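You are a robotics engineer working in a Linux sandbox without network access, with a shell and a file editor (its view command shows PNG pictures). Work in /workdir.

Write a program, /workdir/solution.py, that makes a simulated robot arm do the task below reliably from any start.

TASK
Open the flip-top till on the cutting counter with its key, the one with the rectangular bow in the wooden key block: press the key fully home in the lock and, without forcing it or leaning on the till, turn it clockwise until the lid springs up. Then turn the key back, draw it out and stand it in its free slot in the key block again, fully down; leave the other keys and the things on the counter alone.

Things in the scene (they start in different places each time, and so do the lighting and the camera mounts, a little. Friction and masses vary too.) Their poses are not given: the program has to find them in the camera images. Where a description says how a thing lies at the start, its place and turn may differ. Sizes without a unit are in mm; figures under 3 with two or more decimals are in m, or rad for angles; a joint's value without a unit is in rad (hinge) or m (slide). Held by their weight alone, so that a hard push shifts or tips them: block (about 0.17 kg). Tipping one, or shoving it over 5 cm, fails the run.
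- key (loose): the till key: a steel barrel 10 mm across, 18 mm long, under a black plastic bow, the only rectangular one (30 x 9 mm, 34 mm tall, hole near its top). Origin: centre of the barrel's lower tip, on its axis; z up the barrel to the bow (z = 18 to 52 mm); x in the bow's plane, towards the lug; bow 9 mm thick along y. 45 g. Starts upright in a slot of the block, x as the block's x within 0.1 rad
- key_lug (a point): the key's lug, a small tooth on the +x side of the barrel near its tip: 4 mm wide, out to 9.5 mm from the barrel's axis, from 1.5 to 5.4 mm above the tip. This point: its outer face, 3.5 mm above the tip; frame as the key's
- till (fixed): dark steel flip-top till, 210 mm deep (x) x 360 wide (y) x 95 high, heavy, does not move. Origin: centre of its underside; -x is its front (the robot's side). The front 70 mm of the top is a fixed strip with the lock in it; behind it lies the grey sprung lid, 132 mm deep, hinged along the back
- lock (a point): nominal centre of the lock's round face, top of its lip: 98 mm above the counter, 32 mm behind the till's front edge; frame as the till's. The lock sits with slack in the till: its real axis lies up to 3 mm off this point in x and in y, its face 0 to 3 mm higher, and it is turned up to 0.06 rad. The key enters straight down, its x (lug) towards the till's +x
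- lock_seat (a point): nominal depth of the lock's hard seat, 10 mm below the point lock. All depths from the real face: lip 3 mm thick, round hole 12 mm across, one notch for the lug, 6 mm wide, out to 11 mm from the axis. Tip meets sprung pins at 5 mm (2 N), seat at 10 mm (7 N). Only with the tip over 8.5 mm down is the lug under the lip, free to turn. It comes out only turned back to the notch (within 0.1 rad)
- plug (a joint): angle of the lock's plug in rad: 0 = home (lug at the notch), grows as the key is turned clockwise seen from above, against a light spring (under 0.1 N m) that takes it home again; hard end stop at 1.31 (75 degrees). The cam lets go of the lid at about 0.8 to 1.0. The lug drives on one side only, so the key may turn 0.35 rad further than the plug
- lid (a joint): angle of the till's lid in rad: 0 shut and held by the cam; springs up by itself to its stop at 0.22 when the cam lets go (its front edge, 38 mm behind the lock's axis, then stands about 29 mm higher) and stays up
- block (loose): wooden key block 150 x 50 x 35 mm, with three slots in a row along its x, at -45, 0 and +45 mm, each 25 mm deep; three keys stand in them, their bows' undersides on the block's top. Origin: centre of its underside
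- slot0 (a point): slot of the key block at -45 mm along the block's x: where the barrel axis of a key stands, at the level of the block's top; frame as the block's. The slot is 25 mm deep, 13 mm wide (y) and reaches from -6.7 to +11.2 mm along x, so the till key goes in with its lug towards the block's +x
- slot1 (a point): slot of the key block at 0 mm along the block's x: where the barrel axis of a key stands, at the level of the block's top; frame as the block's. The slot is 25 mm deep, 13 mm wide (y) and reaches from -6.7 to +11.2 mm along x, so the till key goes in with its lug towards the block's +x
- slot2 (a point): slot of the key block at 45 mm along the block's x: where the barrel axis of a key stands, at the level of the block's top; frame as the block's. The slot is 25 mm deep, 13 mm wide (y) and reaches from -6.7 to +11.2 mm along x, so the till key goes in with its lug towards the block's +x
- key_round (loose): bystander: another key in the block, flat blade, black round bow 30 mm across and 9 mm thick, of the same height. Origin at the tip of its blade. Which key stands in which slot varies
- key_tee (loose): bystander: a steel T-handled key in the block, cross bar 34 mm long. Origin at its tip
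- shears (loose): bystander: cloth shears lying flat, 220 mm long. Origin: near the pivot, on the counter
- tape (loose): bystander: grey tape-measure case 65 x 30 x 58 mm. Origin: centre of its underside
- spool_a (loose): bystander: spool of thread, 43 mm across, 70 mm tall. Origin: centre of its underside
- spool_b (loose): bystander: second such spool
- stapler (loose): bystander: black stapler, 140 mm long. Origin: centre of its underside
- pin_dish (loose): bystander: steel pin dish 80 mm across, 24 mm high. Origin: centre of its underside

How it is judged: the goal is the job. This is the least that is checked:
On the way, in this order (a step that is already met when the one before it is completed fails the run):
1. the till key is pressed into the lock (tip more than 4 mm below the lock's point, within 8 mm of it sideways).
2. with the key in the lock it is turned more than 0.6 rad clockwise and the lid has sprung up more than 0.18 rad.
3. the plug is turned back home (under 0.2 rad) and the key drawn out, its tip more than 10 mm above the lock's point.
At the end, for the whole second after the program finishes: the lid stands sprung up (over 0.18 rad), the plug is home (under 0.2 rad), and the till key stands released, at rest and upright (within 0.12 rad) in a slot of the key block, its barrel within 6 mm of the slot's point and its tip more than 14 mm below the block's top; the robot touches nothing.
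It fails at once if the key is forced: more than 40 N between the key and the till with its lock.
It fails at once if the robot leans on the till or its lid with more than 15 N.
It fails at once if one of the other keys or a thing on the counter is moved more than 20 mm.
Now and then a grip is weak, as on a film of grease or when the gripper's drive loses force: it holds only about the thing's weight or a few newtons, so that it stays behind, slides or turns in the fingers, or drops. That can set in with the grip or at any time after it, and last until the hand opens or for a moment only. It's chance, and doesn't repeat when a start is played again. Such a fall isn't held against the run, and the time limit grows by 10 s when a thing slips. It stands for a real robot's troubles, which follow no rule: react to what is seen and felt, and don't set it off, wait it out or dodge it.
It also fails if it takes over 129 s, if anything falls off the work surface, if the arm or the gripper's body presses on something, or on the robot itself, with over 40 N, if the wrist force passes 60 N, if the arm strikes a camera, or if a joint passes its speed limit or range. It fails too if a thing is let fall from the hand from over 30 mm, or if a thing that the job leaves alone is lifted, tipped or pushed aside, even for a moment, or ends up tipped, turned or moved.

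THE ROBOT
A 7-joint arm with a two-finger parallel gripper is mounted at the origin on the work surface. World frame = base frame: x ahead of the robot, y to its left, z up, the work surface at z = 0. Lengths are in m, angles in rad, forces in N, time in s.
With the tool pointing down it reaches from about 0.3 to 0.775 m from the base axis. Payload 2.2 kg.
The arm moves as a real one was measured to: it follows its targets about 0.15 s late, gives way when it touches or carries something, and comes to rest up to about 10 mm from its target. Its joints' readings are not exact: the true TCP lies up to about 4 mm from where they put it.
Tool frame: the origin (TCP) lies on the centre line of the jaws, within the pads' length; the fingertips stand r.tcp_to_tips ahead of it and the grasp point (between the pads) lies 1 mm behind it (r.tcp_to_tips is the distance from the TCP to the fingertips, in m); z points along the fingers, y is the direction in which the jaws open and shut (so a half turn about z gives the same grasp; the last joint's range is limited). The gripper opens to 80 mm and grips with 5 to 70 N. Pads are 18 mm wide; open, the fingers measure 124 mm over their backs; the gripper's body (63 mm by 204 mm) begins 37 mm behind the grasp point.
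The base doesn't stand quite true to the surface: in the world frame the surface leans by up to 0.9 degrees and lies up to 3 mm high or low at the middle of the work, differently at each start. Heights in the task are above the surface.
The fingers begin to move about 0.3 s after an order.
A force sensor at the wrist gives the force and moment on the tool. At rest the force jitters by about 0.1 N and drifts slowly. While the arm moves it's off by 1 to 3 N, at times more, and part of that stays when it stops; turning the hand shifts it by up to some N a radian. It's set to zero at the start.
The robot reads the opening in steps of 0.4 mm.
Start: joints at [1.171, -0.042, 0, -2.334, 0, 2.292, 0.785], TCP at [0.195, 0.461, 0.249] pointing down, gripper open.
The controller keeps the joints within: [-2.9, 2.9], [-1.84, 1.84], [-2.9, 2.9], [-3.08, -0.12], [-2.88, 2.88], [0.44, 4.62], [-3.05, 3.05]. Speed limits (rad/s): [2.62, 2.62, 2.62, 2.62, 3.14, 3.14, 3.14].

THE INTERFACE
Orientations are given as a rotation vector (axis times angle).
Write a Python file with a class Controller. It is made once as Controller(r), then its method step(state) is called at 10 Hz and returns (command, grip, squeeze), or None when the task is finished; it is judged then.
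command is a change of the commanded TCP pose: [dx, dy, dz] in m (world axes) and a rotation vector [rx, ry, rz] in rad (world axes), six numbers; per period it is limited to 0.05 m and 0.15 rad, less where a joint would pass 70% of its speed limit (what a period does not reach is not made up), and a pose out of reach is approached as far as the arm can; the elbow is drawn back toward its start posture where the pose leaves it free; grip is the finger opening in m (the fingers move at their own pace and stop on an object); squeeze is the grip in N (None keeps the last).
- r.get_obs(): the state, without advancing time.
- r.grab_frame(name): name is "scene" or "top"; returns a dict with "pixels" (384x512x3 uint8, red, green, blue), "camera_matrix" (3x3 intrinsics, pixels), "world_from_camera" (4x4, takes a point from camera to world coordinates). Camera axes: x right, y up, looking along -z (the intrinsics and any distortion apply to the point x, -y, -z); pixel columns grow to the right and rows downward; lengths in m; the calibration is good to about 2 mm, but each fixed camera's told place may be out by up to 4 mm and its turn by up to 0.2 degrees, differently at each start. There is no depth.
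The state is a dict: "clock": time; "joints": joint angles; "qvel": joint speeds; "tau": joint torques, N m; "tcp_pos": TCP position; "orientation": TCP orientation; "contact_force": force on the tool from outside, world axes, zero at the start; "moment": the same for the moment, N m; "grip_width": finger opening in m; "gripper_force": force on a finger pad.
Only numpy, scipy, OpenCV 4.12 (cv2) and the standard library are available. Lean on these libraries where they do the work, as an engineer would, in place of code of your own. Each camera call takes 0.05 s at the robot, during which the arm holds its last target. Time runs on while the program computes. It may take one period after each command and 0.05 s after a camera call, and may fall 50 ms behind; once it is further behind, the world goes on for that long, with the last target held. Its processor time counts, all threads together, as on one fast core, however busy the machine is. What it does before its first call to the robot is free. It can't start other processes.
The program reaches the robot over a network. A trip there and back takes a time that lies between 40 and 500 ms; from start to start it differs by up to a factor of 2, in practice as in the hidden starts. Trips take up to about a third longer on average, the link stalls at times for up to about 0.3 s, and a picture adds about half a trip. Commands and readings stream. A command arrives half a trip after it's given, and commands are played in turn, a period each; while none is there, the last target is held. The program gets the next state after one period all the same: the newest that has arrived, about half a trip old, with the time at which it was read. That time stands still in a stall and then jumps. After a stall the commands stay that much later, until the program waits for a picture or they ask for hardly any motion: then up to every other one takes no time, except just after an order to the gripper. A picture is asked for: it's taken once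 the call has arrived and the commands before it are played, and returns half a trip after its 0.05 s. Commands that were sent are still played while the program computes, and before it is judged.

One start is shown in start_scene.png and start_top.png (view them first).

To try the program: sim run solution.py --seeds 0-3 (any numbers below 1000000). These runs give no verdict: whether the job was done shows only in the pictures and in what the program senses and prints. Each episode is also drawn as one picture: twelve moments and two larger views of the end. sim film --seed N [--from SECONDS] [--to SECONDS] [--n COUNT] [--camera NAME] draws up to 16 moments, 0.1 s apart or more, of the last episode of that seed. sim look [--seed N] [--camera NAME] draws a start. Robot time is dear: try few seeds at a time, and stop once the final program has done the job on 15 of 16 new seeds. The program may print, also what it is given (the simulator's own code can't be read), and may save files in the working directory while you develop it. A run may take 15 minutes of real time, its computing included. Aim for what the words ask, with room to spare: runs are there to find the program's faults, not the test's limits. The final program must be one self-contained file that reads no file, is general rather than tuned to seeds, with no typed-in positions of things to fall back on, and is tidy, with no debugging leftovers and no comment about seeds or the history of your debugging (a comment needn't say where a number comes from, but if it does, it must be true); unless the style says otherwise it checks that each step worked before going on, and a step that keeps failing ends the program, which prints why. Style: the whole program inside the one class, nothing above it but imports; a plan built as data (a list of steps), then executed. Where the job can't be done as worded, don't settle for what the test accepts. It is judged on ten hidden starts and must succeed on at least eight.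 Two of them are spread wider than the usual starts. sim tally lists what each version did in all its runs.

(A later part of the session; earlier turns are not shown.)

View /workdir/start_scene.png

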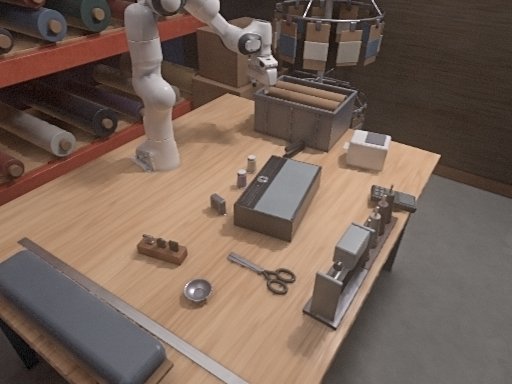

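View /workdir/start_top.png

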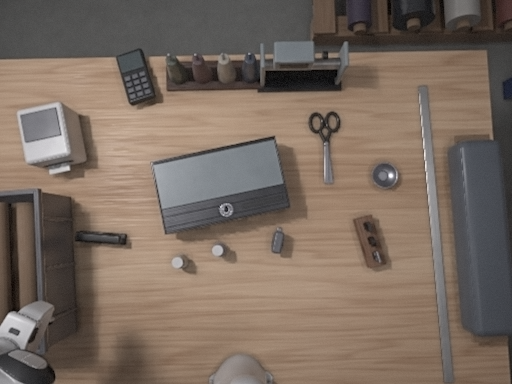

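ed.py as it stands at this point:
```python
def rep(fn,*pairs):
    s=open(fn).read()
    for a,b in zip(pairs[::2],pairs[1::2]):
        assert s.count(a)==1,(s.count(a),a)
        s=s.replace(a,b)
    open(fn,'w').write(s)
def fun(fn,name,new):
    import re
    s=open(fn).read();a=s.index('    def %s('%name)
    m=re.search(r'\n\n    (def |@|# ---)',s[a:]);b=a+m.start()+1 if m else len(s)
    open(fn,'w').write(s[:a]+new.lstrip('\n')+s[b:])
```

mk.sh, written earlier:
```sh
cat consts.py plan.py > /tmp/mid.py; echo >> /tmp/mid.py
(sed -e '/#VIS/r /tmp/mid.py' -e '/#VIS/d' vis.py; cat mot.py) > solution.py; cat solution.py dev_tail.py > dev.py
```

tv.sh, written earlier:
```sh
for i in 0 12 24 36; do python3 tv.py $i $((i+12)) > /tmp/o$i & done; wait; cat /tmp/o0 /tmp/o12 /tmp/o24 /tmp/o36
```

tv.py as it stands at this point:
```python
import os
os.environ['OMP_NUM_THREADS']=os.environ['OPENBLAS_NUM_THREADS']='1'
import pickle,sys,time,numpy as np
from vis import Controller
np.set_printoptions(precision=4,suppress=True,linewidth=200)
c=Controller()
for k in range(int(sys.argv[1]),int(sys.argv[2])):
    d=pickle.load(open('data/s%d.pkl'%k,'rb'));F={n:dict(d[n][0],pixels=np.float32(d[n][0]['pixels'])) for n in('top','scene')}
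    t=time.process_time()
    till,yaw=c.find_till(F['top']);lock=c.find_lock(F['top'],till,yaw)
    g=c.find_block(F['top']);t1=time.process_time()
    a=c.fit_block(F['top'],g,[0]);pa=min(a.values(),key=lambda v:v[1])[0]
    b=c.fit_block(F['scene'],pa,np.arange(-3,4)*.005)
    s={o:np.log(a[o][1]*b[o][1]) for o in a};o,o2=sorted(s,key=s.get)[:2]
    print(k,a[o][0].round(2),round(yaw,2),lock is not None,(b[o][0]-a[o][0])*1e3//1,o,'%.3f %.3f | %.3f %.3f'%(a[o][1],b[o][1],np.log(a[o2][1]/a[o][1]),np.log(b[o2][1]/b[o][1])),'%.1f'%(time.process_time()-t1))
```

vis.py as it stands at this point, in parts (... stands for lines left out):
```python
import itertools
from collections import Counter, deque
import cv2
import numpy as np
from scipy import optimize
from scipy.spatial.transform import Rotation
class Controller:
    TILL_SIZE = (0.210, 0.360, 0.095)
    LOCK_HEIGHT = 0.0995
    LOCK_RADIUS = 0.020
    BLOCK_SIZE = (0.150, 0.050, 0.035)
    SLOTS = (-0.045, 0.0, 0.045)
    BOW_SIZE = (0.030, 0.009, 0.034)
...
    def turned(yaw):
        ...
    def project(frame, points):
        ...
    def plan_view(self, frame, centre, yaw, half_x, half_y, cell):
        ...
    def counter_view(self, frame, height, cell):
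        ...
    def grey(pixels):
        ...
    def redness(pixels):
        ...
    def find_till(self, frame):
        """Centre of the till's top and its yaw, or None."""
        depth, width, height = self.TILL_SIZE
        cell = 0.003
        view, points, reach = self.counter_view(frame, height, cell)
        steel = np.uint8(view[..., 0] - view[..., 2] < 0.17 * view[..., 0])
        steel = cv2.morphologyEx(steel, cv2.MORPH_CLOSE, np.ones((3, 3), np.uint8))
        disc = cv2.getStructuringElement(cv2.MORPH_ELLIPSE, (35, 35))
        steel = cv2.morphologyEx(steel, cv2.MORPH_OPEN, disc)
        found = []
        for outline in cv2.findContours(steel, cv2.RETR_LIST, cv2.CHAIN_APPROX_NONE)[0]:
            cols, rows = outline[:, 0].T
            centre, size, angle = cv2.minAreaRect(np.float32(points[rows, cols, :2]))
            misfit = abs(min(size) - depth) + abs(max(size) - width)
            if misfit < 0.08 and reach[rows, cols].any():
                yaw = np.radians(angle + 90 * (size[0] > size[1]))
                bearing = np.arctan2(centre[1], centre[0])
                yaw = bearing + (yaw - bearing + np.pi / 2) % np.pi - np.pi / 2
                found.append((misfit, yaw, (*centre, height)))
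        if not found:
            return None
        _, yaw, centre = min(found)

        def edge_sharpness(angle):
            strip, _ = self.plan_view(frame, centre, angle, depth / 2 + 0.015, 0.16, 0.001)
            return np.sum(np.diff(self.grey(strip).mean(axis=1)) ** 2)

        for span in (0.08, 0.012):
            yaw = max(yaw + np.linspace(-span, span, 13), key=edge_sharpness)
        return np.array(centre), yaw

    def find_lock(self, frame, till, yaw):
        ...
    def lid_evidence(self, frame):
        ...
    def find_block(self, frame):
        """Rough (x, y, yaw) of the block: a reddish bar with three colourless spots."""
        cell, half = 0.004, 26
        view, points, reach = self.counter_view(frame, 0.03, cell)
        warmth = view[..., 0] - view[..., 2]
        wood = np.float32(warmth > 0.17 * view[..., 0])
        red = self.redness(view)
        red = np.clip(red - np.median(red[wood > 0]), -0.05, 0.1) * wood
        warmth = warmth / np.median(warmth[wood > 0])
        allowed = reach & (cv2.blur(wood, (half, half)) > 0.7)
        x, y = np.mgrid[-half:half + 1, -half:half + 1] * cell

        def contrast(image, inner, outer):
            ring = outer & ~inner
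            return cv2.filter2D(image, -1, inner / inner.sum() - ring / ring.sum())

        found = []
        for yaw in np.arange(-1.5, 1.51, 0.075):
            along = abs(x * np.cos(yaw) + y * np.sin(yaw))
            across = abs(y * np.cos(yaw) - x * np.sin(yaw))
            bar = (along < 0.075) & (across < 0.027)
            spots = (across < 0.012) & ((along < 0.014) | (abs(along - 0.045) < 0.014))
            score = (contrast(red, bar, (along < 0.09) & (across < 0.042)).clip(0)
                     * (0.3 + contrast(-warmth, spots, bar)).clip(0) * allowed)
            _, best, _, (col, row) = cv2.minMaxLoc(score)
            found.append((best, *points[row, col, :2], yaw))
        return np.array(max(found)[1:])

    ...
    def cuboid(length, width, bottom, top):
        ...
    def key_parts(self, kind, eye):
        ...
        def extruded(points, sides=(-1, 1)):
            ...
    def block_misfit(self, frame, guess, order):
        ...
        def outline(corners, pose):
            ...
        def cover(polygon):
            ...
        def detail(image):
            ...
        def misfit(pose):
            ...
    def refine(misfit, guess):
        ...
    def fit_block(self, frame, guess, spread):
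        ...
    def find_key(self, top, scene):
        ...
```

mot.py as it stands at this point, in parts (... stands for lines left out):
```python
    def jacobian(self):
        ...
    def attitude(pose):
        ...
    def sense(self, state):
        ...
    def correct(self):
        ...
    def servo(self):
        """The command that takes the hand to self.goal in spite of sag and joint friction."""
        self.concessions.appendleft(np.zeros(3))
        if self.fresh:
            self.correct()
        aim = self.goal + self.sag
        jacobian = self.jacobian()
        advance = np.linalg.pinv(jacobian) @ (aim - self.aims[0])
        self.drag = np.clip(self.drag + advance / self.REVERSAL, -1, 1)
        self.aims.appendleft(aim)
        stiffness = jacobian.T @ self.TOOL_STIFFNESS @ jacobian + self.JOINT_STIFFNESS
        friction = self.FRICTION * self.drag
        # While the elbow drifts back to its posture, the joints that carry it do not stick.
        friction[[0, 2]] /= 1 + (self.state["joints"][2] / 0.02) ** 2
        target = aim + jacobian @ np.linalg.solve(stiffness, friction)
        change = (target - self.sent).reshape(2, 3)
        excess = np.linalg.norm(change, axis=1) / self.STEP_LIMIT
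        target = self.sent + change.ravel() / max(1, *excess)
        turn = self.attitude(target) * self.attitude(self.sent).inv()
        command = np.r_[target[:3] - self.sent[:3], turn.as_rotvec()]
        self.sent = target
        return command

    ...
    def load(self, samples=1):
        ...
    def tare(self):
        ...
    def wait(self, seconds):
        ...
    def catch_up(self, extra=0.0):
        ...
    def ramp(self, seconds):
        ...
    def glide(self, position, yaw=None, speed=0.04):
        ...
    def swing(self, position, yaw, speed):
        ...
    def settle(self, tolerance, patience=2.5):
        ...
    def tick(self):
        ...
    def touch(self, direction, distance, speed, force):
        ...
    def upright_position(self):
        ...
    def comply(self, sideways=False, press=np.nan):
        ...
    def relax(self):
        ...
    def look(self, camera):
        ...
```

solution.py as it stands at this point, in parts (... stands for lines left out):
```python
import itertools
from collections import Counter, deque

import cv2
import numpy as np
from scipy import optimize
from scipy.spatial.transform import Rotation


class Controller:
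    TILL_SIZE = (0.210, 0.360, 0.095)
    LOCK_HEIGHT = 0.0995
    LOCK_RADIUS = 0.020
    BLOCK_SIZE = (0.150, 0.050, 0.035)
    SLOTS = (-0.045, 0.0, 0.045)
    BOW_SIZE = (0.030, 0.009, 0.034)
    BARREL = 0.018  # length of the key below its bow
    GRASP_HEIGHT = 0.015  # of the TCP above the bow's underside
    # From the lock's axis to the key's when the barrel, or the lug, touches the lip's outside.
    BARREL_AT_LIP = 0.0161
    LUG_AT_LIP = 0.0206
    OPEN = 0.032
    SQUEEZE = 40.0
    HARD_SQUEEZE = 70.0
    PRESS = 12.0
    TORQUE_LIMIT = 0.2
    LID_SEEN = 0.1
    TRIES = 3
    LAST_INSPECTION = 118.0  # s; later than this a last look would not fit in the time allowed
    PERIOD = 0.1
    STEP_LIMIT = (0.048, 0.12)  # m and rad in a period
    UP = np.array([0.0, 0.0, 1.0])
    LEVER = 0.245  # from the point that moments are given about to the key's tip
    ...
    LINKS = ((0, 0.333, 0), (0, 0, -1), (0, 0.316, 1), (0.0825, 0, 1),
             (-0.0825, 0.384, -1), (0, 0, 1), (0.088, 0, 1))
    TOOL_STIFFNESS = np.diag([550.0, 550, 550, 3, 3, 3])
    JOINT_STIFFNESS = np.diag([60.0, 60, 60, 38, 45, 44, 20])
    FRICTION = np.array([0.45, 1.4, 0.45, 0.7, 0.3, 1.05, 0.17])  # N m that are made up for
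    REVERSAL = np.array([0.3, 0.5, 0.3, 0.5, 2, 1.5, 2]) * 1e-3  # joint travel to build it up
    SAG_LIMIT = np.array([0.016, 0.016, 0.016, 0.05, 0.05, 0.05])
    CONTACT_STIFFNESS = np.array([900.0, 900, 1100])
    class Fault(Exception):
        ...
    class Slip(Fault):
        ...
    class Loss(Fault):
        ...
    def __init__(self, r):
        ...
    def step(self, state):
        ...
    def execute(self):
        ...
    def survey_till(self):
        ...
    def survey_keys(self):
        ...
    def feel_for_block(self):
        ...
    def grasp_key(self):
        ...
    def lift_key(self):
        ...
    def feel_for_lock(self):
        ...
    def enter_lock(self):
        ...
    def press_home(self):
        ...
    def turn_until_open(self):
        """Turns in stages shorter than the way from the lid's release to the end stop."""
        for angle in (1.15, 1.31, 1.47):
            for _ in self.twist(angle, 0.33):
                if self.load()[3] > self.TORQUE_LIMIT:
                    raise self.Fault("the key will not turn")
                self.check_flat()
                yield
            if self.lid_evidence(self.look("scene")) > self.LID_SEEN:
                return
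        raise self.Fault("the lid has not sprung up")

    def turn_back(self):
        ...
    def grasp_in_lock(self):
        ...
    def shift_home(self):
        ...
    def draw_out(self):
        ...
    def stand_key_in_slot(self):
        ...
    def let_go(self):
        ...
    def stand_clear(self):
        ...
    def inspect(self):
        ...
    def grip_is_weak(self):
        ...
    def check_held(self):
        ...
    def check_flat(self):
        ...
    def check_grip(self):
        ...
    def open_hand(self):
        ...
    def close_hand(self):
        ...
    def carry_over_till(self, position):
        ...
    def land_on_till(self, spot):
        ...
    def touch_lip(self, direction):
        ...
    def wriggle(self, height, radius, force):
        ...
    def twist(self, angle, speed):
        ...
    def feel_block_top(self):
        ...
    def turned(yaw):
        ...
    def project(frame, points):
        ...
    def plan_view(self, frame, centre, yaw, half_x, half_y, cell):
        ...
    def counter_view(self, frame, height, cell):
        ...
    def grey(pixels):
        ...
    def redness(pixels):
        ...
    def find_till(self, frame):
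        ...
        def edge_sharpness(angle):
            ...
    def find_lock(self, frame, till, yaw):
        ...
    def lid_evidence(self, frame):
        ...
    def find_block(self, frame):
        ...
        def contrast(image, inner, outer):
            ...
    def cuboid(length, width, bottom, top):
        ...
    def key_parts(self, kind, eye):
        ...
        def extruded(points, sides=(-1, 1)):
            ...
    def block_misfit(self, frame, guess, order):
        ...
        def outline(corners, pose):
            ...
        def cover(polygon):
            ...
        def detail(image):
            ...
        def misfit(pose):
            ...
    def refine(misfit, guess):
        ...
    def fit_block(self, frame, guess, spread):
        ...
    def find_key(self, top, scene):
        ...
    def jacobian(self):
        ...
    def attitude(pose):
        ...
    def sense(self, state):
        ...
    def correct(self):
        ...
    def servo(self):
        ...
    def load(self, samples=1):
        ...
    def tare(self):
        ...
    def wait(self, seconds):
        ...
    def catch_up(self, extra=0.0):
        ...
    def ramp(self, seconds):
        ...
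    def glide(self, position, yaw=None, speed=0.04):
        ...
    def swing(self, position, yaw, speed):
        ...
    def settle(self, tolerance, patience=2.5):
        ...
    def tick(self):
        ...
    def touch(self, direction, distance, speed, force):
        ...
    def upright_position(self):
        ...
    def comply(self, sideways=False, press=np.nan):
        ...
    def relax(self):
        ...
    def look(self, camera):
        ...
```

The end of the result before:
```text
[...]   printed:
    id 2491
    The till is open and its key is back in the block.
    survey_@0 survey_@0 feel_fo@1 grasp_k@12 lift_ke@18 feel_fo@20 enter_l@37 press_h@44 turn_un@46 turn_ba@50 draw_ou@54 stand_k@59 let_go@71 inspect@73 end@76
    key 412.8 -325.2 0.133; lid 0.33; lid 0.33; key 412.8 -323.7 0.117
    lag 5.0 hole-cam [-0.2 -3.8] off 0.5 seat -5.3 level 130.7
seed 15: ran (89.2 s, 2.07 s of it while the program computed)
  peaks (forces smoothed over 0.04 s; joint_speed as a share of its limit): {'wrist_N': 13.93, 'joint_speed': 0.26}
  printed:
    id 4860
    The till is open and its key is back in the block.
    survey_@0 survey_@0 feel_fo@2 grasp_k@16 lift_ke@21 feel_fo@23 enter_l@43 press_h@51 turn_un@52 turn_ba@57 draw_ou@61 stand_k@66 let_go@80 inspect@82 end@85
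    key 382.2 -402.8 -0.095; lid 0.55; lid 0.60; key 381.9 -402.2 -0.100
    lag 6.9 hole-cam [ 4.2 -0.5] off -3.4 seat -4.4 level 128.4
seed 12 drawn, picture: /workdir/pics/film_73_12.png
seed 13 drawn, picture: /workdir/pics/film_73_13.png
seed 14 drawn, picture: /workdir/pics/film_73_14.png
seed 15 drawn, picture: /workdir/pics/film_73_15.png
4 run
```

```bash
cd /workdir; python3 - <<'E'
from ed import *
rep('plan.py','for angle in (1.15, 1.31, 1.47):','for angle, caution in ((1.15, 2), (1.31, 1), (1.47, 1)):','self.look("scene")) > self.LID_SEEN','self.look("scene")) > caution * self.LID_SEEN')
rep('vis.py','class Controller:\n','''class Controller:
    """Opens the till with its key and stands the key in its slot again.

    The cameras tell the keys apart and place the block and the lock to a few millimetres;
    the rest is done by touch.
    """

''')
E
sh mk.sh; cat > tm.py <<'E'
import pickle,numpy as np,cv2
from solution import Controller
c=Controller.__new__(Controller);R=[];mm=cv2.minMaxLoc;last=[0]
def spy(a):
    r=mm(a);last[0]=r[1];return r
cv2.minMaxLoc=spy
for k in range(48):
    d=pickle.load(open('data/s%d.pkl'%k,'rb'));f=dict(d['top'][0],pixels=np.float32(d['top'][0]['pixels']))
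    t,y=c.find_till(f);l=c.find_lock(f,t,y);v,_=c.plan_view(f,t,y,.095,.17,.003);w,_,r=c.counter_view(f,0,.004)
    s=lambda v:(v[...,0]-v[...,2])/v[...,0]
    R.append([np.percentile(s(v),97),np.median(s(w)[r]),np.percentile(s(w)[r],35),last[0],*((l-t)@c.turned(y))[:2]])
print(np.percentile(R,[0,10,50,90,100],axis=0).round(3))
E
python3 tm.py; sed -n 1,430p solution.py
```

```text
undefined set() unused set()
[[-0.056  0.234  0.209  0.824 -0.078 -0.004]
 [-0.044  0.246  0.226  0.907 -0.075 -0.002]
 [-0.023  0.262  0.245  0.955 -0.072  0.001]
 [ 0.013  0.276  0.26   0.97  -0.068  0.003]
 [ 0.042  0.292  0.275  0.981 -0.066  0.004]]
import itertools
from collections import Counter, deque

import cv2
import numpy as np
from scipy import optimize
from scipy.spatial.transform import Rotation


class Controller:
    """Opens the till with its key and stands the key in its slot again.

    The cameras tell the keys apart and place the block and the lock to a few millimetres;
    the rest is done by touch.
    """

    TILL_SIZE = (0.210, 0.360, 0.095)
    LOCK_HEIGHT = 0.0995
    LOCK_RADIUS = 0.020
    BLOCK_SIZE = (0.150, 0.050, 0.035)
    SLOTS = (-0.045, 0.0, 0.045)
    BOW_SIZE = (0.030, 0.009, 0.034)
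    BARREL = 0.018  # length of the key below its bow
    GRASP_HEIGHT = 0.015  # of the TCP above the bow's underside
    # From the lock's axis to the key's when the barrel, or the lug, touches the lip's outside.
    BARREL_AT_LIP = 0.0161
    LUG_AT_LIP = 0.0206
    OPEN = 0.032
    SQUEEZE = 40.0
    HARD_SQUEEZE = 70.0
    PRESS = 12.0
    TORQUE_LIMIT = 0.2
    LID_SEEN = 0.1
    TRIES = 3
    LAST_INSPECTION = 118.0  # s; later than this a last look would not fit in the time allowed

    PERIOD = 0.1
    STEP_LIMIT = (0.048, 0.12)  # m and rad in a period
    UP = np.array([0.0, 0.0, 1.0])
    LEVER = 0.245  # from the point that moments are given about to the key's tip
    # Modified Denavit-Hartenberg table: a, d, twist in quarter turns.
    LINKS = ((0, 0.333, 0), (0, 0, -1), (0, 0.316, 1), (0.0825, 0, 1),
             (-0.0825, 0.384, -1), (0, 0, 1), (0.088, 0, 1))
    TOOL_STIFFNESS = np.diag([550.0, 550, 550, 3, 3, 3])
    JOINT_STIFFNESS = np.diag([60.0, 60, 60, 38, 45, 44, 20])
    FRICTION = np.array([0.45, 1.4, 0.45, 0.7, 0.3, 1.05, 0.17])  # N m that are made up for
    REVERSAL = np.array([0.3, 0.5, 0.3, 0.5, 2, 1.5, 2]) * 1e-3  # joint travel to build it up
    SAG_LIMIT = np.array([0.016, 0.016, 0.016, 0.05, 0.05, 0.05])
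    CONTACT_STIFFNESS = np.array([900.0, 900, 1100])

    class Fault(Exception):
        """A step did not work."""

    class Slip(Fault):
        """The grip is weak, or the key has moved in the fingers."""

    class Loss(Fault):
        """The key is not in the hand."""

    def __init__(self, r):
        self.robot = r
        fault, slip, loss = self.Fault, self.Slip, self.Loss
        look_again = [self.let_go, self.stand_clear, self.survey_keys]
        # The key can topple if it is released in the lock, so it is regrasped in its slot.
        regrasp = [self.stand_key_in_slot, self.open_hand, self.grasp_key]
        reinsert = [self.draw_out, *regrasp, self.lift_key, self.enter_lock]
        # Each step, and for each kind of trouble the steps that come before another try.
        # Trouble that is not listed ends the program.
        self.plan = [
            (self.survey_till, {fault: []}),
            (self.survey_keys, {fault: []}),
            (self.feel_for_block, {fault: look_again}),
            (self.grasp_key, {slip: [self.open_hand], loss: [*look_again, self.feel_for_block]}),
            (self.lift_key, {slip: regrasp,
                             loss: [*look_again, self.feel_for_block, self.grasp_key]}),
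            (self.feel_for_lock, {fault: [], slip: [*regrasp, self.lift_key]}),
            (self.enter_lock, {fault: [self.feel_for_lock], slip: [*regrasp, self.lift_key]}),
            (self.press_home, {fault: [self.draw_out, self.feel_for_lock, self.enter_lock],
                               slip: reinsert}),
            (self.turn_until_open, {fault: [self.turn_back, self.press_home],
                                    slip: [self.turn_back, *reinsert, self.press_home]}),
            (self.turn_back, {fault: []}),
            (self.draw_out, {fault: [self.shift_home], loss: [self.grasp_in_lock]}),
            (self.stand_key_in_slot, {fault: []}),
            (self.let_go, {fault: []}),
            (self.inspect, {fault: []}),
        ]
        self.state = None
        self.loads = deque(maxlen=10)
        self.pad_forces = deque(maxlen=3)
        self.zero = np.zeros(4)
        self.sense(r.get_obs())
        self.goal = self.pose.copy()
        self.sent = self.pose.copy()
        self.aims = deque([self.pose.copy()] * 20, maxlen=20)
        self.concessions = deque([np.zeros(3)] * 20, maxlen=20)
        self.lag = 6.0  # periods from a command to the reading that shows it; learnt on the way
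        self.sag = np.zeros(6)
        self.drag = np.zeros(7)
        self.comply()
        self.grip, self.squeeze, self.holding = self.OPEN, self.SQUEEZE, False
        self.home_shifts = itertools.cycle((0.08, -0.08, 0.0))
        self.work = self.execute()

    def step(self, state):
        self.sense(state)
        try:
            next(self.work)
        except StopIteration:
            return None
        if self.grip_is_weak():
            self.squeeze = self.HARD_SQUEEZE
        return self.servo(), self.grip, self.squeeze

    def execute(self):
        """Runs the plan. Steps and motions are generators that yield once per period."""
        cures = dict(self.plan)
        failures = Counter()
        queue = [action for action, _ in self.plan]
        while queue:
            action = queue.pop(0)
            try:
                yield from action()
            except self.Fault as trouble:
                print(f"{self.state['clock']:.1f} s, {action.__name__}: {trouble}")
                yield from self.relax()
                failures[action] += 1
                cure = cures.get(action, {}).get(type(trouble))
                if cure is None or failures[action] == self.TRIES:
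                    print(f"Giving up at {action.__name__}: {trouble}.")
                    if isinstance(trouble, self.Loss):
                        yield from self.glide(self.goal[:3] + 0.04 * self.UP)
                    return
                queue = cure + [action] + queue

    # ------------------------------------------------------------------ steps

    def survey_till(self):
        yield
        frame = self.look("top")
        found = self.find_till(frame)
        if found is None:
            raise self.Fault("the till is not to be seen")
        till, self.till_yaw = found
        self.home_yaw = self.till_yaw
        self.lock = self.find_lock(frame, till, self.till_yaw)
        if self.lock is None:
            raise self.Fault("the lock is not to be seen")
        self.shut_view = self.look("scene")

    def survey_keys(self):
        yield
        self.slot, self.block_yaw = self.find_key(self.look("top"), self.look("scene"))

    def feel_for_block(self):
        """Lowers the open fingers astride the bow until their tips meet the block's top."""
        yield from self.swing(np.r_[self.slot[:2], 0.2], self.block_yaw, 0.34)
        yield from self.glide(self.slot + 0.055 * self.UP, speed=0.1)
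        yield from self.settle(0.004, 1.5)
        self.tare()
        yield from self.touch(-self.UP, 0.034, 0.03, 4.0)
        contact = yield from self.touch(-self.UP, 0.032, 0.008, 1.8)
        if contact is None or contact[2] - self.robot.tcp_to_tips > self.slot[2] + 0.016:
            raise self.Fault("the fingertips did not find the top of the block")
        self.slot[2] = contact[2] - self.robot.tcp_to_tips
        self.goal[2] = contact[2]

    def grasp_key(self):
        """Closes slowly, and centres the hand on the bow when the first finger meets it."""
        self.grip = 0.026
        yield from self.glide(np.r_[self.goal[:2], self.slot[2] + self.GRASP_HEIGHT])
        yield from self.settle(0.002, 1.0)
        self.tare()
        across = self.turned(self.goal[5])[:, 1]
        for _ in self.wait(6.0):
            gap = self.state["grip_width"] - self.BOW_SIZE[1]
            force = self.load(2)[:3] @ across
            if gap < 0.001:
                break
            if abs(force) > 0.25:
                self.goal[:3] += np.sign(force) * across * (gap / 2 + 0.001)
                yield from self.catch_up()
                break
            self.grip = max(self.grip - 0.0007, 0.0)
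            yield from self.tick()
        yield from self.close_hand()
        self.check_grip()
        self.rest = self.upright_position()

    def lift_key(self):
        yield from self.glide(self.goal[:3] + 0.035 * self.UP, speed=0.025)
        yield from self.catch_up()
        self.check_grip()

    def feel_for_lock(self):
        """Finds the lock's axis by touching its raised lip with the key, from two sides."""
        ahead, left, _ = self.turned(self.till_yaw).T
        yield from self.land_on_till(self.lock - 0.029 * left)
        axis = np.r_[self.lock[:2], self.goal[2]]
        side = yield from self.touch_lip(left)
        force, torque = self.load(5)[:3], self.load(5)[3]
        thrust = max(-force @ left, 1.0)
        self.key_offset = np.clip(-torque / thrust, -0.008, 0.008)
        # The slant of the force hints at how far ahead of the axis the key has met the lip.
        slant = np.clip(0.6 * self.BARREL_AT_LIP * (force @ ahead) / thrust, -0.005, 0.005)
        axis[:2] = (side + self.BARREL_AT_LIP * left - slant * ahead)[:2]
        yield from self.glide(axis - 0.022 * left)
        yield from self.glide(axis - 0.021 * left - 0.025 * ahead, speed=0.03)
        yield from self.glide(axis - 0.025 * ahead, speed=0.02)
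        yield from self.catch_up()
        front = yield from self.touch_lip(ahead)
        if front[2] < self.level - 0.001:
            self.lock[:2] = (front + 0.039 * ahead)[:2]
            raise self.Fault("the key slid off the till's front edge")
        axis += ahead * ((front - axis) @ ahead + self.LUG_AT_LIP)
        yield from self.glide(axis - 0.024 * ahead)
        if abs((side - axis) @ ahead) > 0.006:
            yield from self.glide(axis - 0.024 * left - 0.024 * ahead)
            yield from self.glide(axis - 0.024 * left)
            side = yield from self.touch_lip(left)
            yield from self.glide(axis - 0.024 * left)
        miss = np.clip((side - axis) @ ahead, -0.01, 0.01)
        axis += left * ((side - axis) @ left + np.sqrt(self.BARREL_AT_LIP ** 2 - miss ** 2))
        self.keyhole = axis[:2]

    def enter_lock(self):
        yield from self.carry_over_till(np.r_[self.keyhole, self.level + 0.015])
        yield from self.glide(np.r_[self.keyhole, self.level + 0.008], speed=0.01)
        yield from self.settle(0.0006)
        self.check_grip()
        yield from self.touch(-self.UP, 0.015, 0.005, 3.0)
        inside = self.level + 0.0007
        if self.pose[2] > inside and not (yield from self.wriggle(inside, 0.006, 4.0)):
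            raise self.Fault("the key did not find the keyhole")

    def press_home(self):
        self.comply(sideways=True, press=self.PRESS)
        heights = deque([np.inf], maxlen=5)
        for _ in self.wait(6.0):
            yield from self.tick()
            heights.append(self.pose[2])
            if self.pose[2] < self.level - 0.0095:
                raise self.Slip("the key slides in the fingers")
            firm = self.load(4)[2] > self.PRESS - 2 and np.ptp(heights) < 0.0003
            if firm and self.pose[2] < self.level - 0.003:
                self.seat = self.pose[2]
                self.keyhole = self.upright_position()[:2]
                return
        self.check_grip()
        raise self.Fault("the key does not reach the seat")

    def turn_until_open(self):
        """Turns in stages shorter than the way from the lid's release to the end stop."""
        for angle, caution in ((1.15, 2), (1.31, 1), (1.47, 1)):
            for _ in self.twist(angle, 0.33):
                if self.load()[3] > self.TORQUE_LIMIT:
                    raise self.Fault("the key will not turn")
                self.check_flat()
                yield
            if self.lid_evidence(self.look("scene")) > caution * self.LID_SEEN:
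                return
        raise self.Fault("the lid has not sprung up")

    def turn_back(self):
        self.push[:2] = 0.0
        yield from self.twist(0.0, 0.45)
        if abs(self.pose[5] - self.home_yaw) > 0.08:
            raise self.Fault("the key has not turned back")

    def grasp_in_lock(self):
        """Goes back for a key that has stayed behind on the lock's pins."""
        yield from self.open_hand()
        yield from self.glide(np.r_[self.keyhole, self.level], self.home_yaw, 0.025)
        yield from self.settle(0.001)
        yield from self.close_hand()
        self.check_held()

    def shift_home(self):
        """Tries a slightly different angle for the notch."""
        self.home_yaw = self.till_yaw + next(self.home_shifts)
        yield from self.twist(0.0, 0.2)

    def draw_out(self):
        self.comply(sideways=True)
        self.tracked[2] = False
        yield from self.glide(np.r_[self.goal[:2], self.pose[2]], speed=0.02)
        snag = yield from self.touch(self.UP, 0.016, 0.008, 4.0)
        self.comply()
        if snag is not None:
            raise self.Fault("the lug is caught under the lip")
        yield from self.glide(np.r_[self.keyhole, self.level + 0.032])
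        yield from self.catch_up(0.2)
        self.check_held()

    def stand_key_in_slot(self):
        self.check_held()
        if np.linalg.norm(self.goal[:2] - self.rest[:2]) > 0.03:
            yield from self.glide(np.r_[self.goal[:2], max(self.goal[2], 0.165)], speed=0.06)
            yield from self.swing(np.r_[self.rest[:2], 0.155], self.block_yaw, 0.22)
        yield from self.glide(self.rest + 0.042 * self.UP, speed=0.07)
        yield from self.settle(0.003)
        self.check_held()
        self.tare()
        if (yield from self.touch(-self.UP, 0.019, 0.012, 2.0)) is None:
            yield from self.settle(0.0008)
            yield from self.touch(-self.UP, 0.036, 0.007, 1.6)
        self.check_held()
        # The key may have slid in the fingers: where in doubt, feel how high the top is.
        top = self.rest[2] + self.BARREL
        if self.pose[2] > top + 0.004 or top - 0.014 < self.pose[2] < top - 0.004:
            top = yield from self.feel_block_top()
        if self.pose[2] > top - 0.015:
            if not (yield from self.wriggle(self.pose[2] - 0.002, 0.007, 2.0)):
                raise self.Fault("the key did not find its slot")
            self.comply(sideways=True)
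            yield from self.touch(-self.UP, 0.025, 0.007, 4.0)
        yield from self.relax()
        if self.pose[2] > top - 0.015:
            raise self.Fault("the key is not fully down in its slot")

    def let_go(self):
        yield from self.open_hand()
        yield from self.glide(self.goal[:3] + 0.04 * self.UP)

    def stand_clear(self):
        """Takes the arm out of the cameras' way, past the till."""
        yield from self.glide(np.r_[self.goal[:2], 0.2], speed=0.14)
        here, there = (np.arctan2(p[1], p[0]) for p in (self.slot, self.lock))
        bearing = here + 0.9 * np.sign(there - here)
        yield from self.swing(self.turned(bearing) @ [0.38, 0, 0.26], bearing, 0.35)
        yield from self.wait(0.3)

    def inspect(self):
        if self.state["clock"] > self.LAST_INSPECTION:
            print("The lid was seen up and the key felt home; there is no time for a last look.")
            return
        yield from self.stand_clear()
        scene = self.look("scene")
        if self.lid_evidence(scene) < self.LID_SEEN:
            raise self.Fault("the lid is not up")
        slot, _ = self.find_key(self.look("top"), scene)
        if np.linalg.norm(slot[:2] - self.slot[:2]) > 0.02:
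            raise self.Fault("the key is not seen in its slot")
        print("The till is open and its key is back in the block.")

    # ------------------------------------------------------------------ handling the key

    def grip_is_weak(self):
        return self.holding and max(self.pad_forces) < 0.85 * self.squeeze

    def check_held(self):
        if self.state["grip_width"] < 0.004:
            raise self.Loss("the key is not in the hand")

    def check_flat(self):
        self.check_held()
        if abs(self.state["grip_width"] - self.BOW_SIZE[1]) > 0.002:
            raise self.Slip("the bow is not flat between the fingers")

    def check_grip(self):
        self.check_flat()
        if self.grip_is_weak():
            raise self.Slip("the grip has lost force")

    def open_hand(self):
        self.grip, self.squeeze, self.holding = self.OPEN, self.SQUEEZE, False
        for _ in self.wait(3.0):
            if self.state["grip_width"] > self.OPEN - 0.008:
                return
            yield
        raise self.Fault("the hand does not open")

    def close_hand(self):
        self.grip = 0.0
        for _ in self.wait(2.0):
            if self.state["grip_width"] < self.BOW_SIZE[1] + 0.0005:
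                break
            yield from self.tick()
        for _ in self.wait(0.4):
            yield from self.tick()
        self.holding = True

    def carry_over_till(self, position):
        if np.linalg.norm(self.goal[:2] - position[:2]) > 0.08:
            yield from self.glide(np.r_[self.goal[:2], 0.165], speed=0.09)
            yield from self.swing(position + 0.012 * self.UP, self.till_yaw, 0.22)
        else:
            yield from self.glide(np.r_[self.goal[:2], position[2]], speed=0.03)
        yield from self.glide(position, self.till_yaw, 0.03)

    def land_on_till(self, spot):
        """Stands the key's tip on the till's top and notes the hand's height there."""
        yield from self.carry_over_till(spot + (self.BARREL + self.GRASP_HEIGHT + 0.013) * self.UP)
        yield from self.catch_up()
        self.check_grip()
        self.tare()
        contact = yield from self.touch(-self.UP, 0.032, 0.007, 1.5)
        if contact is None:
            raise self.Slip("the key did not bear on the till's top")
        self.tracked[2] = False
        yield from self.catch_up()
        self.level = self.pose[2]
        if contact[2] - self.level > 0.0015:
            raise self.Slip("the key slides in the fingers")
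        self.goal[2] = self.level + 0.0007
        yield from self.catch_up()
        self.comply()

    def touch_lip(self, direction):
        self.check_grip()
        if (yield from self.touch(direction, 0.028, 0.006, 1.2)) is None:
            raise self.Slip("the key did not bear on the lock's lip")
        self.tracked[:] = False
        yield from self.wait(0.2)
        contact = self.upright_position()
        yield from self.wait(0.3)
        self.comply()
        self.check_grip()
        self.goal[:2] = contact[:2]
        return contact

    def wriggle(self, height, radius, force):
        """Slides the key's tip along a spiral; tells whether the hand sank below a height."""
        centre = self.goal[:2].copy()
        self.comply(press=force)
        relief = max(self.pose[2] - force / self.CONTACT_STIFFNESS[2] - self.goal[2], 0) / 2
        self.goal[2] += relief
        angle, reach = 0.0, 0.0018
        while reach < radius and self.pose[2] > height:
            angle += min(0.0006 / reach, 0.3)
```

```bash
cd /workdir; sh tv.sh | grep -o "^[0-9]* \|('.*')" | paste - - > /tmp/before; python3 - <<'E'
from ed import *
rep('plan.py','top - 0.014 <','top - 0.015 <','''        yield from self.touch(-self.UP, 0.034, 0.03, 4.0)
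        contact = yield from self.touch(-self.UP, 0.032, 0.008, 1.8)
''','''        contact = yield from self.touch(-self.UP, 0.034, 0.03, 4.0)
        if contact is None:
            contact = yield from self.touch(-self.UP, 0.032, 0.008, 1.8)
''','''        for angle, caution''','''        # After the first stage a further turn costs little, so only clear evidence counts.
        for angle, caution''')
rep('vis.py','< 0.17 * view','< 0.13 * view','> 0.17 * view','> 0.13 * view')
rep('consts.py','LID_SEEN = 0.1','LID_SEEN = 0.1  # step in log brightness across the edges of the raised lid')
E
sh mk.sh; sh tv.sh > /tmp/full; grep -o "^[0-9]* \|('.*')" /tmp/full | paste - - | diff - /tmp/before; wc -l /tmp/before; grep -c True /tmp/full; awk '{print $(NF-2)+$(NF-1), $(NF-2),$(NF-1),$(NF-5),$(NF-4)}' /tmp/full | sort -n | head -4
cat dev.py - > t3.py <<'E'
_D=Controller
class Controller(_D):
    def draw_out(s):
        s.rest=s.rest-[0,0,.007];yield from _D.draw_out(s)
E
sim run t3.py --seeds 0
```

```text
undefined set() unused set()
48 /tmp/before
48
0.03 0.010 0.020 0.314 0.331
0.053 0.020 0.033 0.236 0.283
0.056 0.032 0.024 0.319 0.304
0.062 0.033 0.029 0.222 0.336
seed 0: ran (90.31 s, 1.83 s of it while the program computed)
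  peaks (forces smoothed over 0.04 s; joint_speed as a share of its limit): {'wrist_N': 13.25, 'joint_speed': 0.23}
  printed:
    id 7651
    The till is open and its key is back in the block.
    survey_@0 survey_@0 feel_fo@1 grasp_k@13 lift_ke@18 feel_fo@20 enter_l@37 press_h@45 turn_un@47 turn_ba@53 draw_ou@57 stand_k@61 let_go@82 inspect@84 end@87
    key 447.0 -392.4 -0.167; lid 0.02; lid 0.37; lid 0.41; key 447.1 -391.2 -0.155
    lag 5.0 hole-cam [-0.6 -1.8] off 2.6 seat -4.4 level 133.1
seed 0 drawn, picture: /workdir/pics/film_74_0.png
1 run
```

```bash
cd /workdir; md5sum solution.py; sim run solution.py --seeds 100-107 | grep -v "printed:"
```

```text
7ed6a239352497e0db4196de1b7bbcd5  solution.py
seed 100: ran (86.71 s, 2.07 s of it while the program computed)
  peaks (forces smoothed over 0.04 s; joint_speed as a share of its limit): {'wrist_N': 15.38, 'joint_speed': 0.23}
    The till is open and its key is back in the block.
seed 101: ran (86.03 s, 1.3 s of it while the program computed)
  peaks (forces smoothed over 0.04 s; joint_speed as a share of its limit): {'wrist_N': 13.81, 'joint_speed': 0.21}
    The till is open and its key is back in the block.
seed 102: ran (85.01 s, 1.53 s of it while the program computed)
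  peaks (forces smoothed over 0.04 s; joint_speed as a share of its limit): {'wrist_N': 12.13, 'joint_speed': 0.25}
    The till is open and its key is back in the block.
seed 103: ran (82.3 s, 1.67 s of it while the program computed)
  peaks (forces smoothed over 0.04 s; joint_speed as a share of its limit): {'wrist_N': 14.14, 'joint_speed': 0.21}
    The till is open and its key is back in the block.
seed 104: ran (131.22 s, 0.94 s of it while the program computed)
  peaks (forces smoothed over 0.04 s; joint_speed as a share of its limit): {'wrist_N': 13.39, 'joint_speed': 0.23}
    26.9 s, feel_for_lock: the grip has lost force
    The lid was seen up and the key felt home; there is no time for a last look.
seed 105: ran (84.62 s, 1.54 s of it while the program computed)
  peaks (forces smoothed over 0.04 s; joint_speed as a share of its limit): {'wrist_N': 12.94, 'joint_speed': 0.22}
    15.6 s, grasp_key: the grip has lost force
    The till is open and its key is back in the block.
seed 106: ran (85.58 s, 1.82 s of it while the program computed)
  peaks (forces smoothed over 0.04 s; joint_speed as a share of its limit): {'wrist_N': 12.89, 'joint_speed': 0.23}
    The till is open and its key is back in the block.
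seed 107: ran (87.98 s, 1.72 s of it while the program computed)
  peaks (forces smoothed over 0.04 s; joint_speed as a share of its limit): {'wrist_N': 12.74, 'joint_speed': 0.27}
    The till is open and its key is back in the block.
seed 100 drawn, picture: /workdir/pics/film_82_100.png
seed 101 drawn, picture: /workdir/pics/film_82_101.png
seed 102 drawn, picture: /workdir/pics/film_82_102.png
seed 103 drawn, picture: /workdir/pics/film_82_103.png
seed 104 drawn, picture: /workdir/pics/film_82_104.png
seed 105 drawn, picture: /workdir/pics/film_82_105.png
seed 106 drawn, picture: /workdir/pics/film_82_106.png
seed 107 drawn, picture: /workdir/pics/film_82_107.png
8 run
```

View /workdir/pics/film_82_104.png

```bash
cd /workdir; sim tally | tail -2; sed -n '/# -* motions/,$p' mot.py
```

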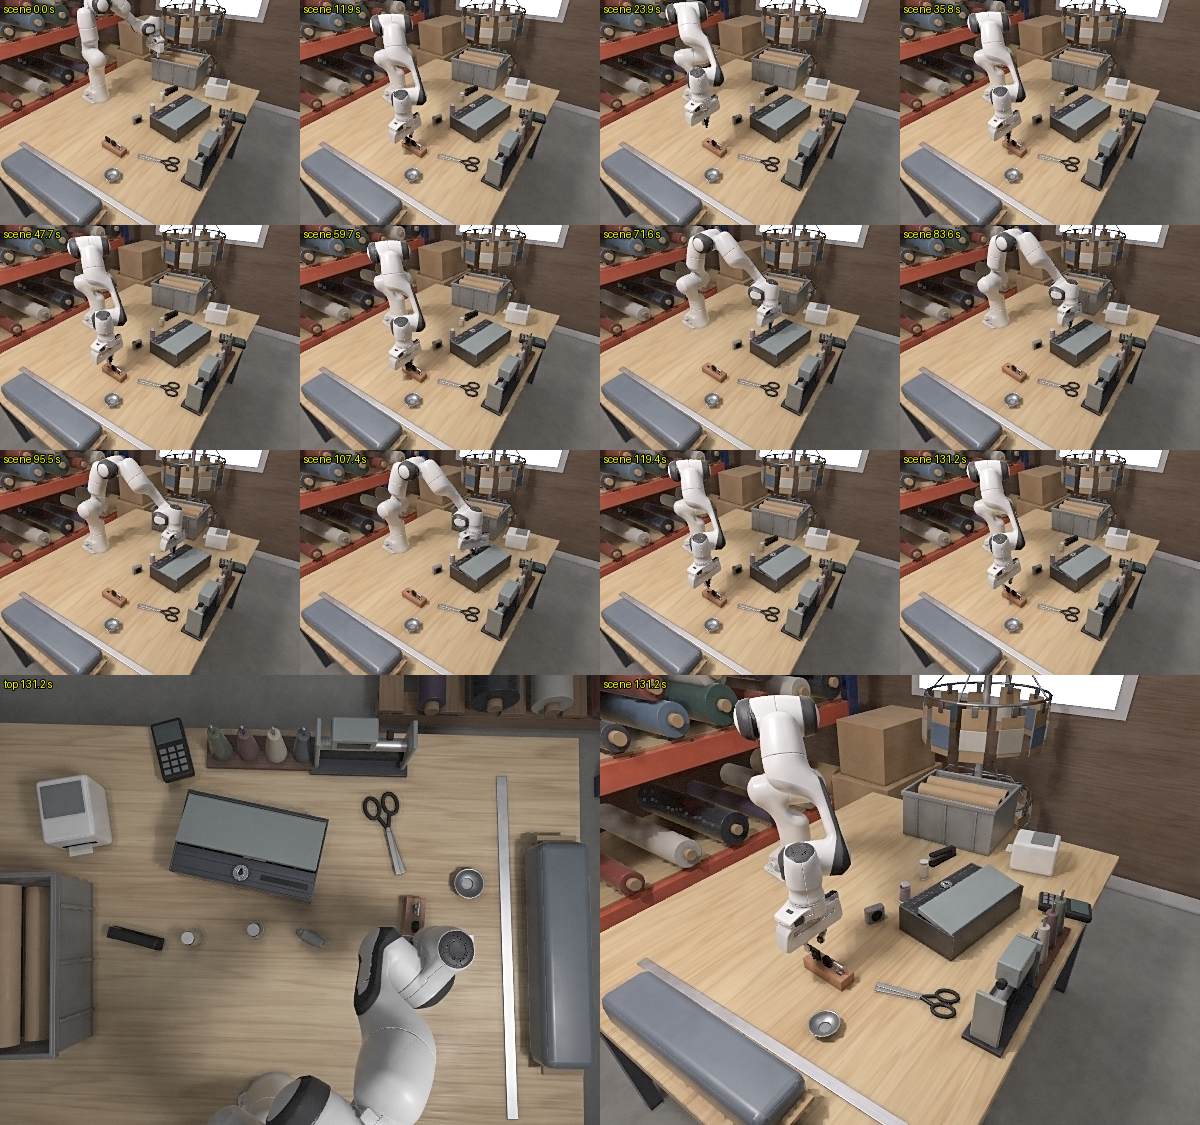

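```text
version 17, t3.py: 1 runs, on seeds 0; peak wrist force 13 N, highest fall 0 mm, largest shift of a thing to be left alone 1 mm
version 18, solution.py as it stands: 8 runs, on seeds 100-107; peak wrist force 15 N, highest fall 0 mm, largest shift of a thing to be left alone 4 mm
    # ------------------------------------------------------------------ motions

    def load(self, samples=1):
        """Force on the hand (x, y, z) and torque about the vertical, since the last tare."""
        return np.mean(list(self.loads)[-samples:], axis=0) - self.zero

    def tare(self):
        self.zero = self.zero + self.load(4)

    def wait(self, seconds):
        for _ in range(round(seconds / self.PERIOD)):
            yield

    def catch_up(self, extra=0.0):
        """Waits until the readings show the effect of the last command."""
        yield from self.wait((self.lag + 1) * self.PERIOD + extra)
        while not self.fresh:
            yield

    def ramp(self, seconds):
        count = max(2, round(seconds / self.PERIOD))
        return (1 - np.cos(np.pi * np.arange(1, count + 1) / count)) / 2

    def glide(self, position, yaw=None, speed=0.04):
        start = self.goal.copy()
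        change = np.r_[position, 0, 0, start[5] if yaw is None else yaw] - start
        for share in self.ramp(max(np.linalg.norm(change[:3]) / speed, abs(change[5]) / 0.7)):
            self.goal = start + share * change
            yield

    def swing(self, position, yaw, speed):
        """A long move, on an arc around the base."""
        start, end = (np.array([np.hypot(p[0], p[1]), np.arctan2(p[1], p[0]), p[2], a])
                      for p, a in ((self.goal, self.goal[5]), (position, yaw)))
        distance = np.linalg.norm((end - start)[:3] * [1, (start[0] + end[0]) / 2, 1])
        for share in self.ramp(0.6 + max(distance / speed, abs(end[3] - start[3]) / 0.8)):
            radius, bearing, z, angle = start + share * (end - start)
            carried = self.turned(bearing - np.arctan2(self.goal[1], self.goal[0]))
            self.sag = (self.sag.reshape(2, 3) @ carried.T).ravel()
            self.goal = np.array([radius * np.cos(bearing), radius * np.sin(bearing), z,
                                  0, 0, angle])
            yield

    def settle(self, tolerance, patience=2.5):
        """Waits until the hand is upright and, sideways, within a tolerance of its goal."""
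        self.tracked[2] = False
        yield from self.catch_up()
        for _ in self.wait(patience):
            miss = np.linalg.norm(self.goal[:2] - self.upright_position()[:2])
            if miss < tolerance and abs(self.goal - self.pose)[3:].max() < 0.015:
                break
            yield
        self.tracked[2] = True

    def tick(self):
        """Lets a period pass, and more while the link is stalled."""
        yield
        while not self.fresh:
            yield

    def touch(self, direction, distance, speed, force):
        """Creeps along a direction; returns the position at which it met something, or None."""
        steps = round(distance / speed / self.PERIOD)
        level = direction[2] == 0
        self.tracked[2] = level
        contact = None
        for i in range(steps + round(self.lag) + 2):
            load = self.load(2)[:3]
            rubbing = 0.6 * max(load[2], 0) * level
            if -load @ direction > force + rubbing:
                contact = self.upright_position()
                break
            if i < steps:
                self.goal[:3] += direction * distance / steps
            yield from self.tick()
        self.tracked[2] = True
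        return contact

    def upright_position(self):
        """Where an exactly upright hand would be with the key's tip where it is now."""
        reach = self.BARREL + self.GRASP_HEIGHT
        return self.pose[:3] + reach * (self.attitude(self.pose).apply(self.UP) + self.UP)

    def comply(self, sideways=False, press=np.nan):
        """Chooses whether the hand gives way sideways, and whether it presses down."""
        side = 0.0 if sideways else np.nan
        self.push = np.array([side, side, press])
        self.tracked = np.ones(3, bool)

    def relax(self):
        """Takes the load off by making the hand's present place its goal."""
        self.comply()
        self.goal = np.r_[self.upright_position(), 0, 0, self.pose[5]]
        self.tracked[:] = False
        yield from self.catch_up()
        self.comply()

    def look(self, camera):
        frame = self.robot.grab_frame(camera)
        return dict(frame, pixels=np.float32(frame["pixels"]))
```

```bash
cd /workdir; python3 - <<'E'
from ed import *
fun('mot.py','catch_up','''
    def catch_up(self):
        """Waits until the readings show the effect of the last change of the goal."""
        yield
        yield from self.wait((self.lag - self.idle) * self.PERIOD)
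        while not self.fresh:
            yield
''')
rep('mot.py','''        aim = self.goal + self.sag
''','''        self.idle = self.idle + 1 if np.array_equal(self.goal, self.last_goal) else 0
        self.last_goal = self.goal.copy()
        aim = self.goal + self.sag
''')
rep('plan.py','''        self.sent = self.pose.copy()
''','''        self.last_goal = self.pose.copy()
        self.idle = 0  # periods for which the goal has stood still
        self.sent = self.pose.copy()
''','self.catch_up(0.2)','self.catch_up()','''        self.shut_view = self.look("scene")
''','','''        self.slot, self.block_yaw = self.find_key(self.look("top"), self.look("scene"))''','''        self.shut_view = self.look("scene")
        self.slot, self.block_yaw = self.find_key(self.look("top"), self.shut_view)''',
'self.block_yaw, 0.22)','self.block_yaw, 0.28)','self.till_yaw, 0.22)','self.till_yaw, 0.28)',
'self.touch(self.UP, 0.016, 0.008, 4.0)','self.touch(self.UP, 0.014, 0.01, 4.0)',
'self.settle(0.003)','self.settle(0.004, 1.0)','0.019, 0.012, 2.0','0.019, 0.014, 2.0','0.036, 0.007, 1.6','0.036, 0.008, 1.6',
'self.twist(angle, 0.33)','self.twist(angle, 0.38)','self.twist(0.0, 0.45)','self.twist(0.0, 0.55)',
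'regrasp = [self.stand_key_in_slot, self.open_hand, self.grasp_key]','regrasp = [self.stand_key_in_slot, self.open_astride_bow, self.grasp_key]',
'''            (self.grasp_key, {slip: [self.open_hand], loss: [*look_again, self.feel_for_block]}),
            (self.lift_key, {slip: regrasp,
                             loss: [*look_again, self.feel_for_block, self.grasp_key]}),
''','''            (self.centre_on_bow, {}),
            (self.grasp_key, {slip: [self.open_hand], loss: approach_again}),
            (self.lift_key, {slip: regrasp, loss: [*approach_again, self.grasp_key]}),
''','''        # The key can topple''','''        approach_again = [*look_again, self.feel_for_block, self.centre_on_bow]
        # The key can topple''','''    def grasp_key(self):
        """Closes''','''    def centre_on_bow(self):
        """Closes''','''            yield from self.tick()
        yield from self.close_hand()
        self.check_grip()
''','''            yield from self.tick()

    def open_astride_bow(self):
        yield from self.open_hand()
        yield from self.glide(np.r_[self.goal[:2], self.slot[2] + self.GRASP_HEIGHT])
        yield from self.settle(0.001, 1.5)

    def grasp_key(self):
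        yield from self.close_hand()
        self.check_grip()
''')
E
sh mk.sh
cat dev.py - > t3.py <<'E'
_D=Controller
class Controller(_D):
    n=0
    def check_grip(s):
        if s.name()=='feel_for_lock' and not s.n: s.n=1;raise s.Slip('staged')
        _D.check_grip(s)
E
sim run t3.py --seeds 104
```

```text
undefined set() unused set()
seed 104: ran (112.35 s, 2.23 s of it while the program computed)
  peaks (forces smoothed over 0.04 s; joint_speed as a share of its limit): {'wrist_N': 13.38, 'joint_speed': 0.25}
  printed:
    id 2601
    25.8 s, feel_for_lock: staged
    The till is open and its key is back in the block.
    survey_@0 survey_@0 feel_fo@1 centre_@14 grasp_k@19 lift_ke@19 feel_fo@22 stand_k@27 open_as@40 grasp_k@42 lift_ke@44 feel_fo@46 enter_l@69 press_h@77 turn_un@79 turn_ba@83 draw_ou@87 stand_k@91 let_go@103 inspect@105 end@108
    key 411.8 -346.2 -0.055; lid 0.49; lid 0.47; key 412.9 -344.5 -0.082
    lag 7.0 hole-cam [ 7.7 -1.1] off -1.2 seat -5.1 level 129.7
seed 104 drawn, picture: /workdir/pics/film_83_104.png
1 run
```

```bash
cd /workdir; md5sum solution.py; sim run solution.py --seeds 200-207 | grep -v "printed:"
```

```text
a69d5aa80a99e5b01e4e6c161ae9f7cf  solution.py
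seed 200: ran (74.34 s, 2.2 s of it while the program computed)
  peaks (forces smoothed over 0.04 s; joint_speed as a share of its limit): {'wrist_N': 13.85, 'joint_speed': 0.26}
    The till is open and its key is back in the block.
seed 201: ran (78.25 s, 1.88 s of it while the program computed)
  peaks (forces smoothed over 0.04 s; joint_speed as a share of its limit): {'wrist_N': 14.99, 'joint_speed': 0.25}
    The till is open and its key is back in the block.
seed 202: ran (90.13 s, 2.12 s of it while the program computed)
  peaks (forces smoothed over 0.04 s; joint_speed as a share of its limit): {'wrist_N': 14.71, 'joint_speed': 0.25}
    14.6 s, grasp_key: the grip has lost force
    The till is open and its key is back in the block.
seed 203: ran (83.69 s, 1.84 s of it while the program computed)
  peaks (forces smoothed over 0.04 s; joint_speed as a share of its limit): {'wrist_N': 13.92, 'joint_speed': 0.25}
    18.5 s, grasp_key: the grip has lost force
    The till is open and its key is back in the block.
seed 204: ran (81.48 s, 2.05 s of it while the program computed)
  peaks (forces smoothed over 0.04 s; joint_speed as a share of its limit): {'wrist_N': 17.36, 'joint_speed': 0.26}
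    The till is open and its key is back in the block.
seed 205: ran (78.68 s, 1.98 s of it while the program computed)
  peaks (forces smoothed over 0.04 s; joint_speed as a share of its limit): {'wrist_N': 16.69, 'joint_speed': 0.25}
    The till is open and its key is back in the block.
seed 206: ran (78.68 s, 2.03 s of it while the program computed)
  peaks (forces smoothed over 0.04 s; joint_speed as a share of its limit): {'wrist_N': 13.25, 'joint_speed': 0.25}
    The till is open and its key is back in the block.
seed 207: ran (79.74 s, 2.18 s of it while the program computed)
  peaks (forces smoothed over 0.04 s; joint_speed as a share of its limit): {'wrist_N': 14.04, 'joint_speed': 0.26}
    The till is open and its key is back in the block.
seed 200 drawn, picture: /workdir/pics/film_91_200.png
seed 201 drawn, picture: /workdir/pics/film_91_201.png
seed 202 drawn, picture: /workdir/pics/film_91_202.png
seed 203 drawn, picture: /workdir/pics/film_91_203.png
seed 204 drawn, picture: /workdir/pics/film_91_204.png
seed 205 drawn, picture: /workdir/pics/film_91_205.png
seed 206 drawn, picture: /workdir/pics/film_91_206.png
seed 207 drawn, picture: /workdir/pics/film_91_207.png
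8 run
```

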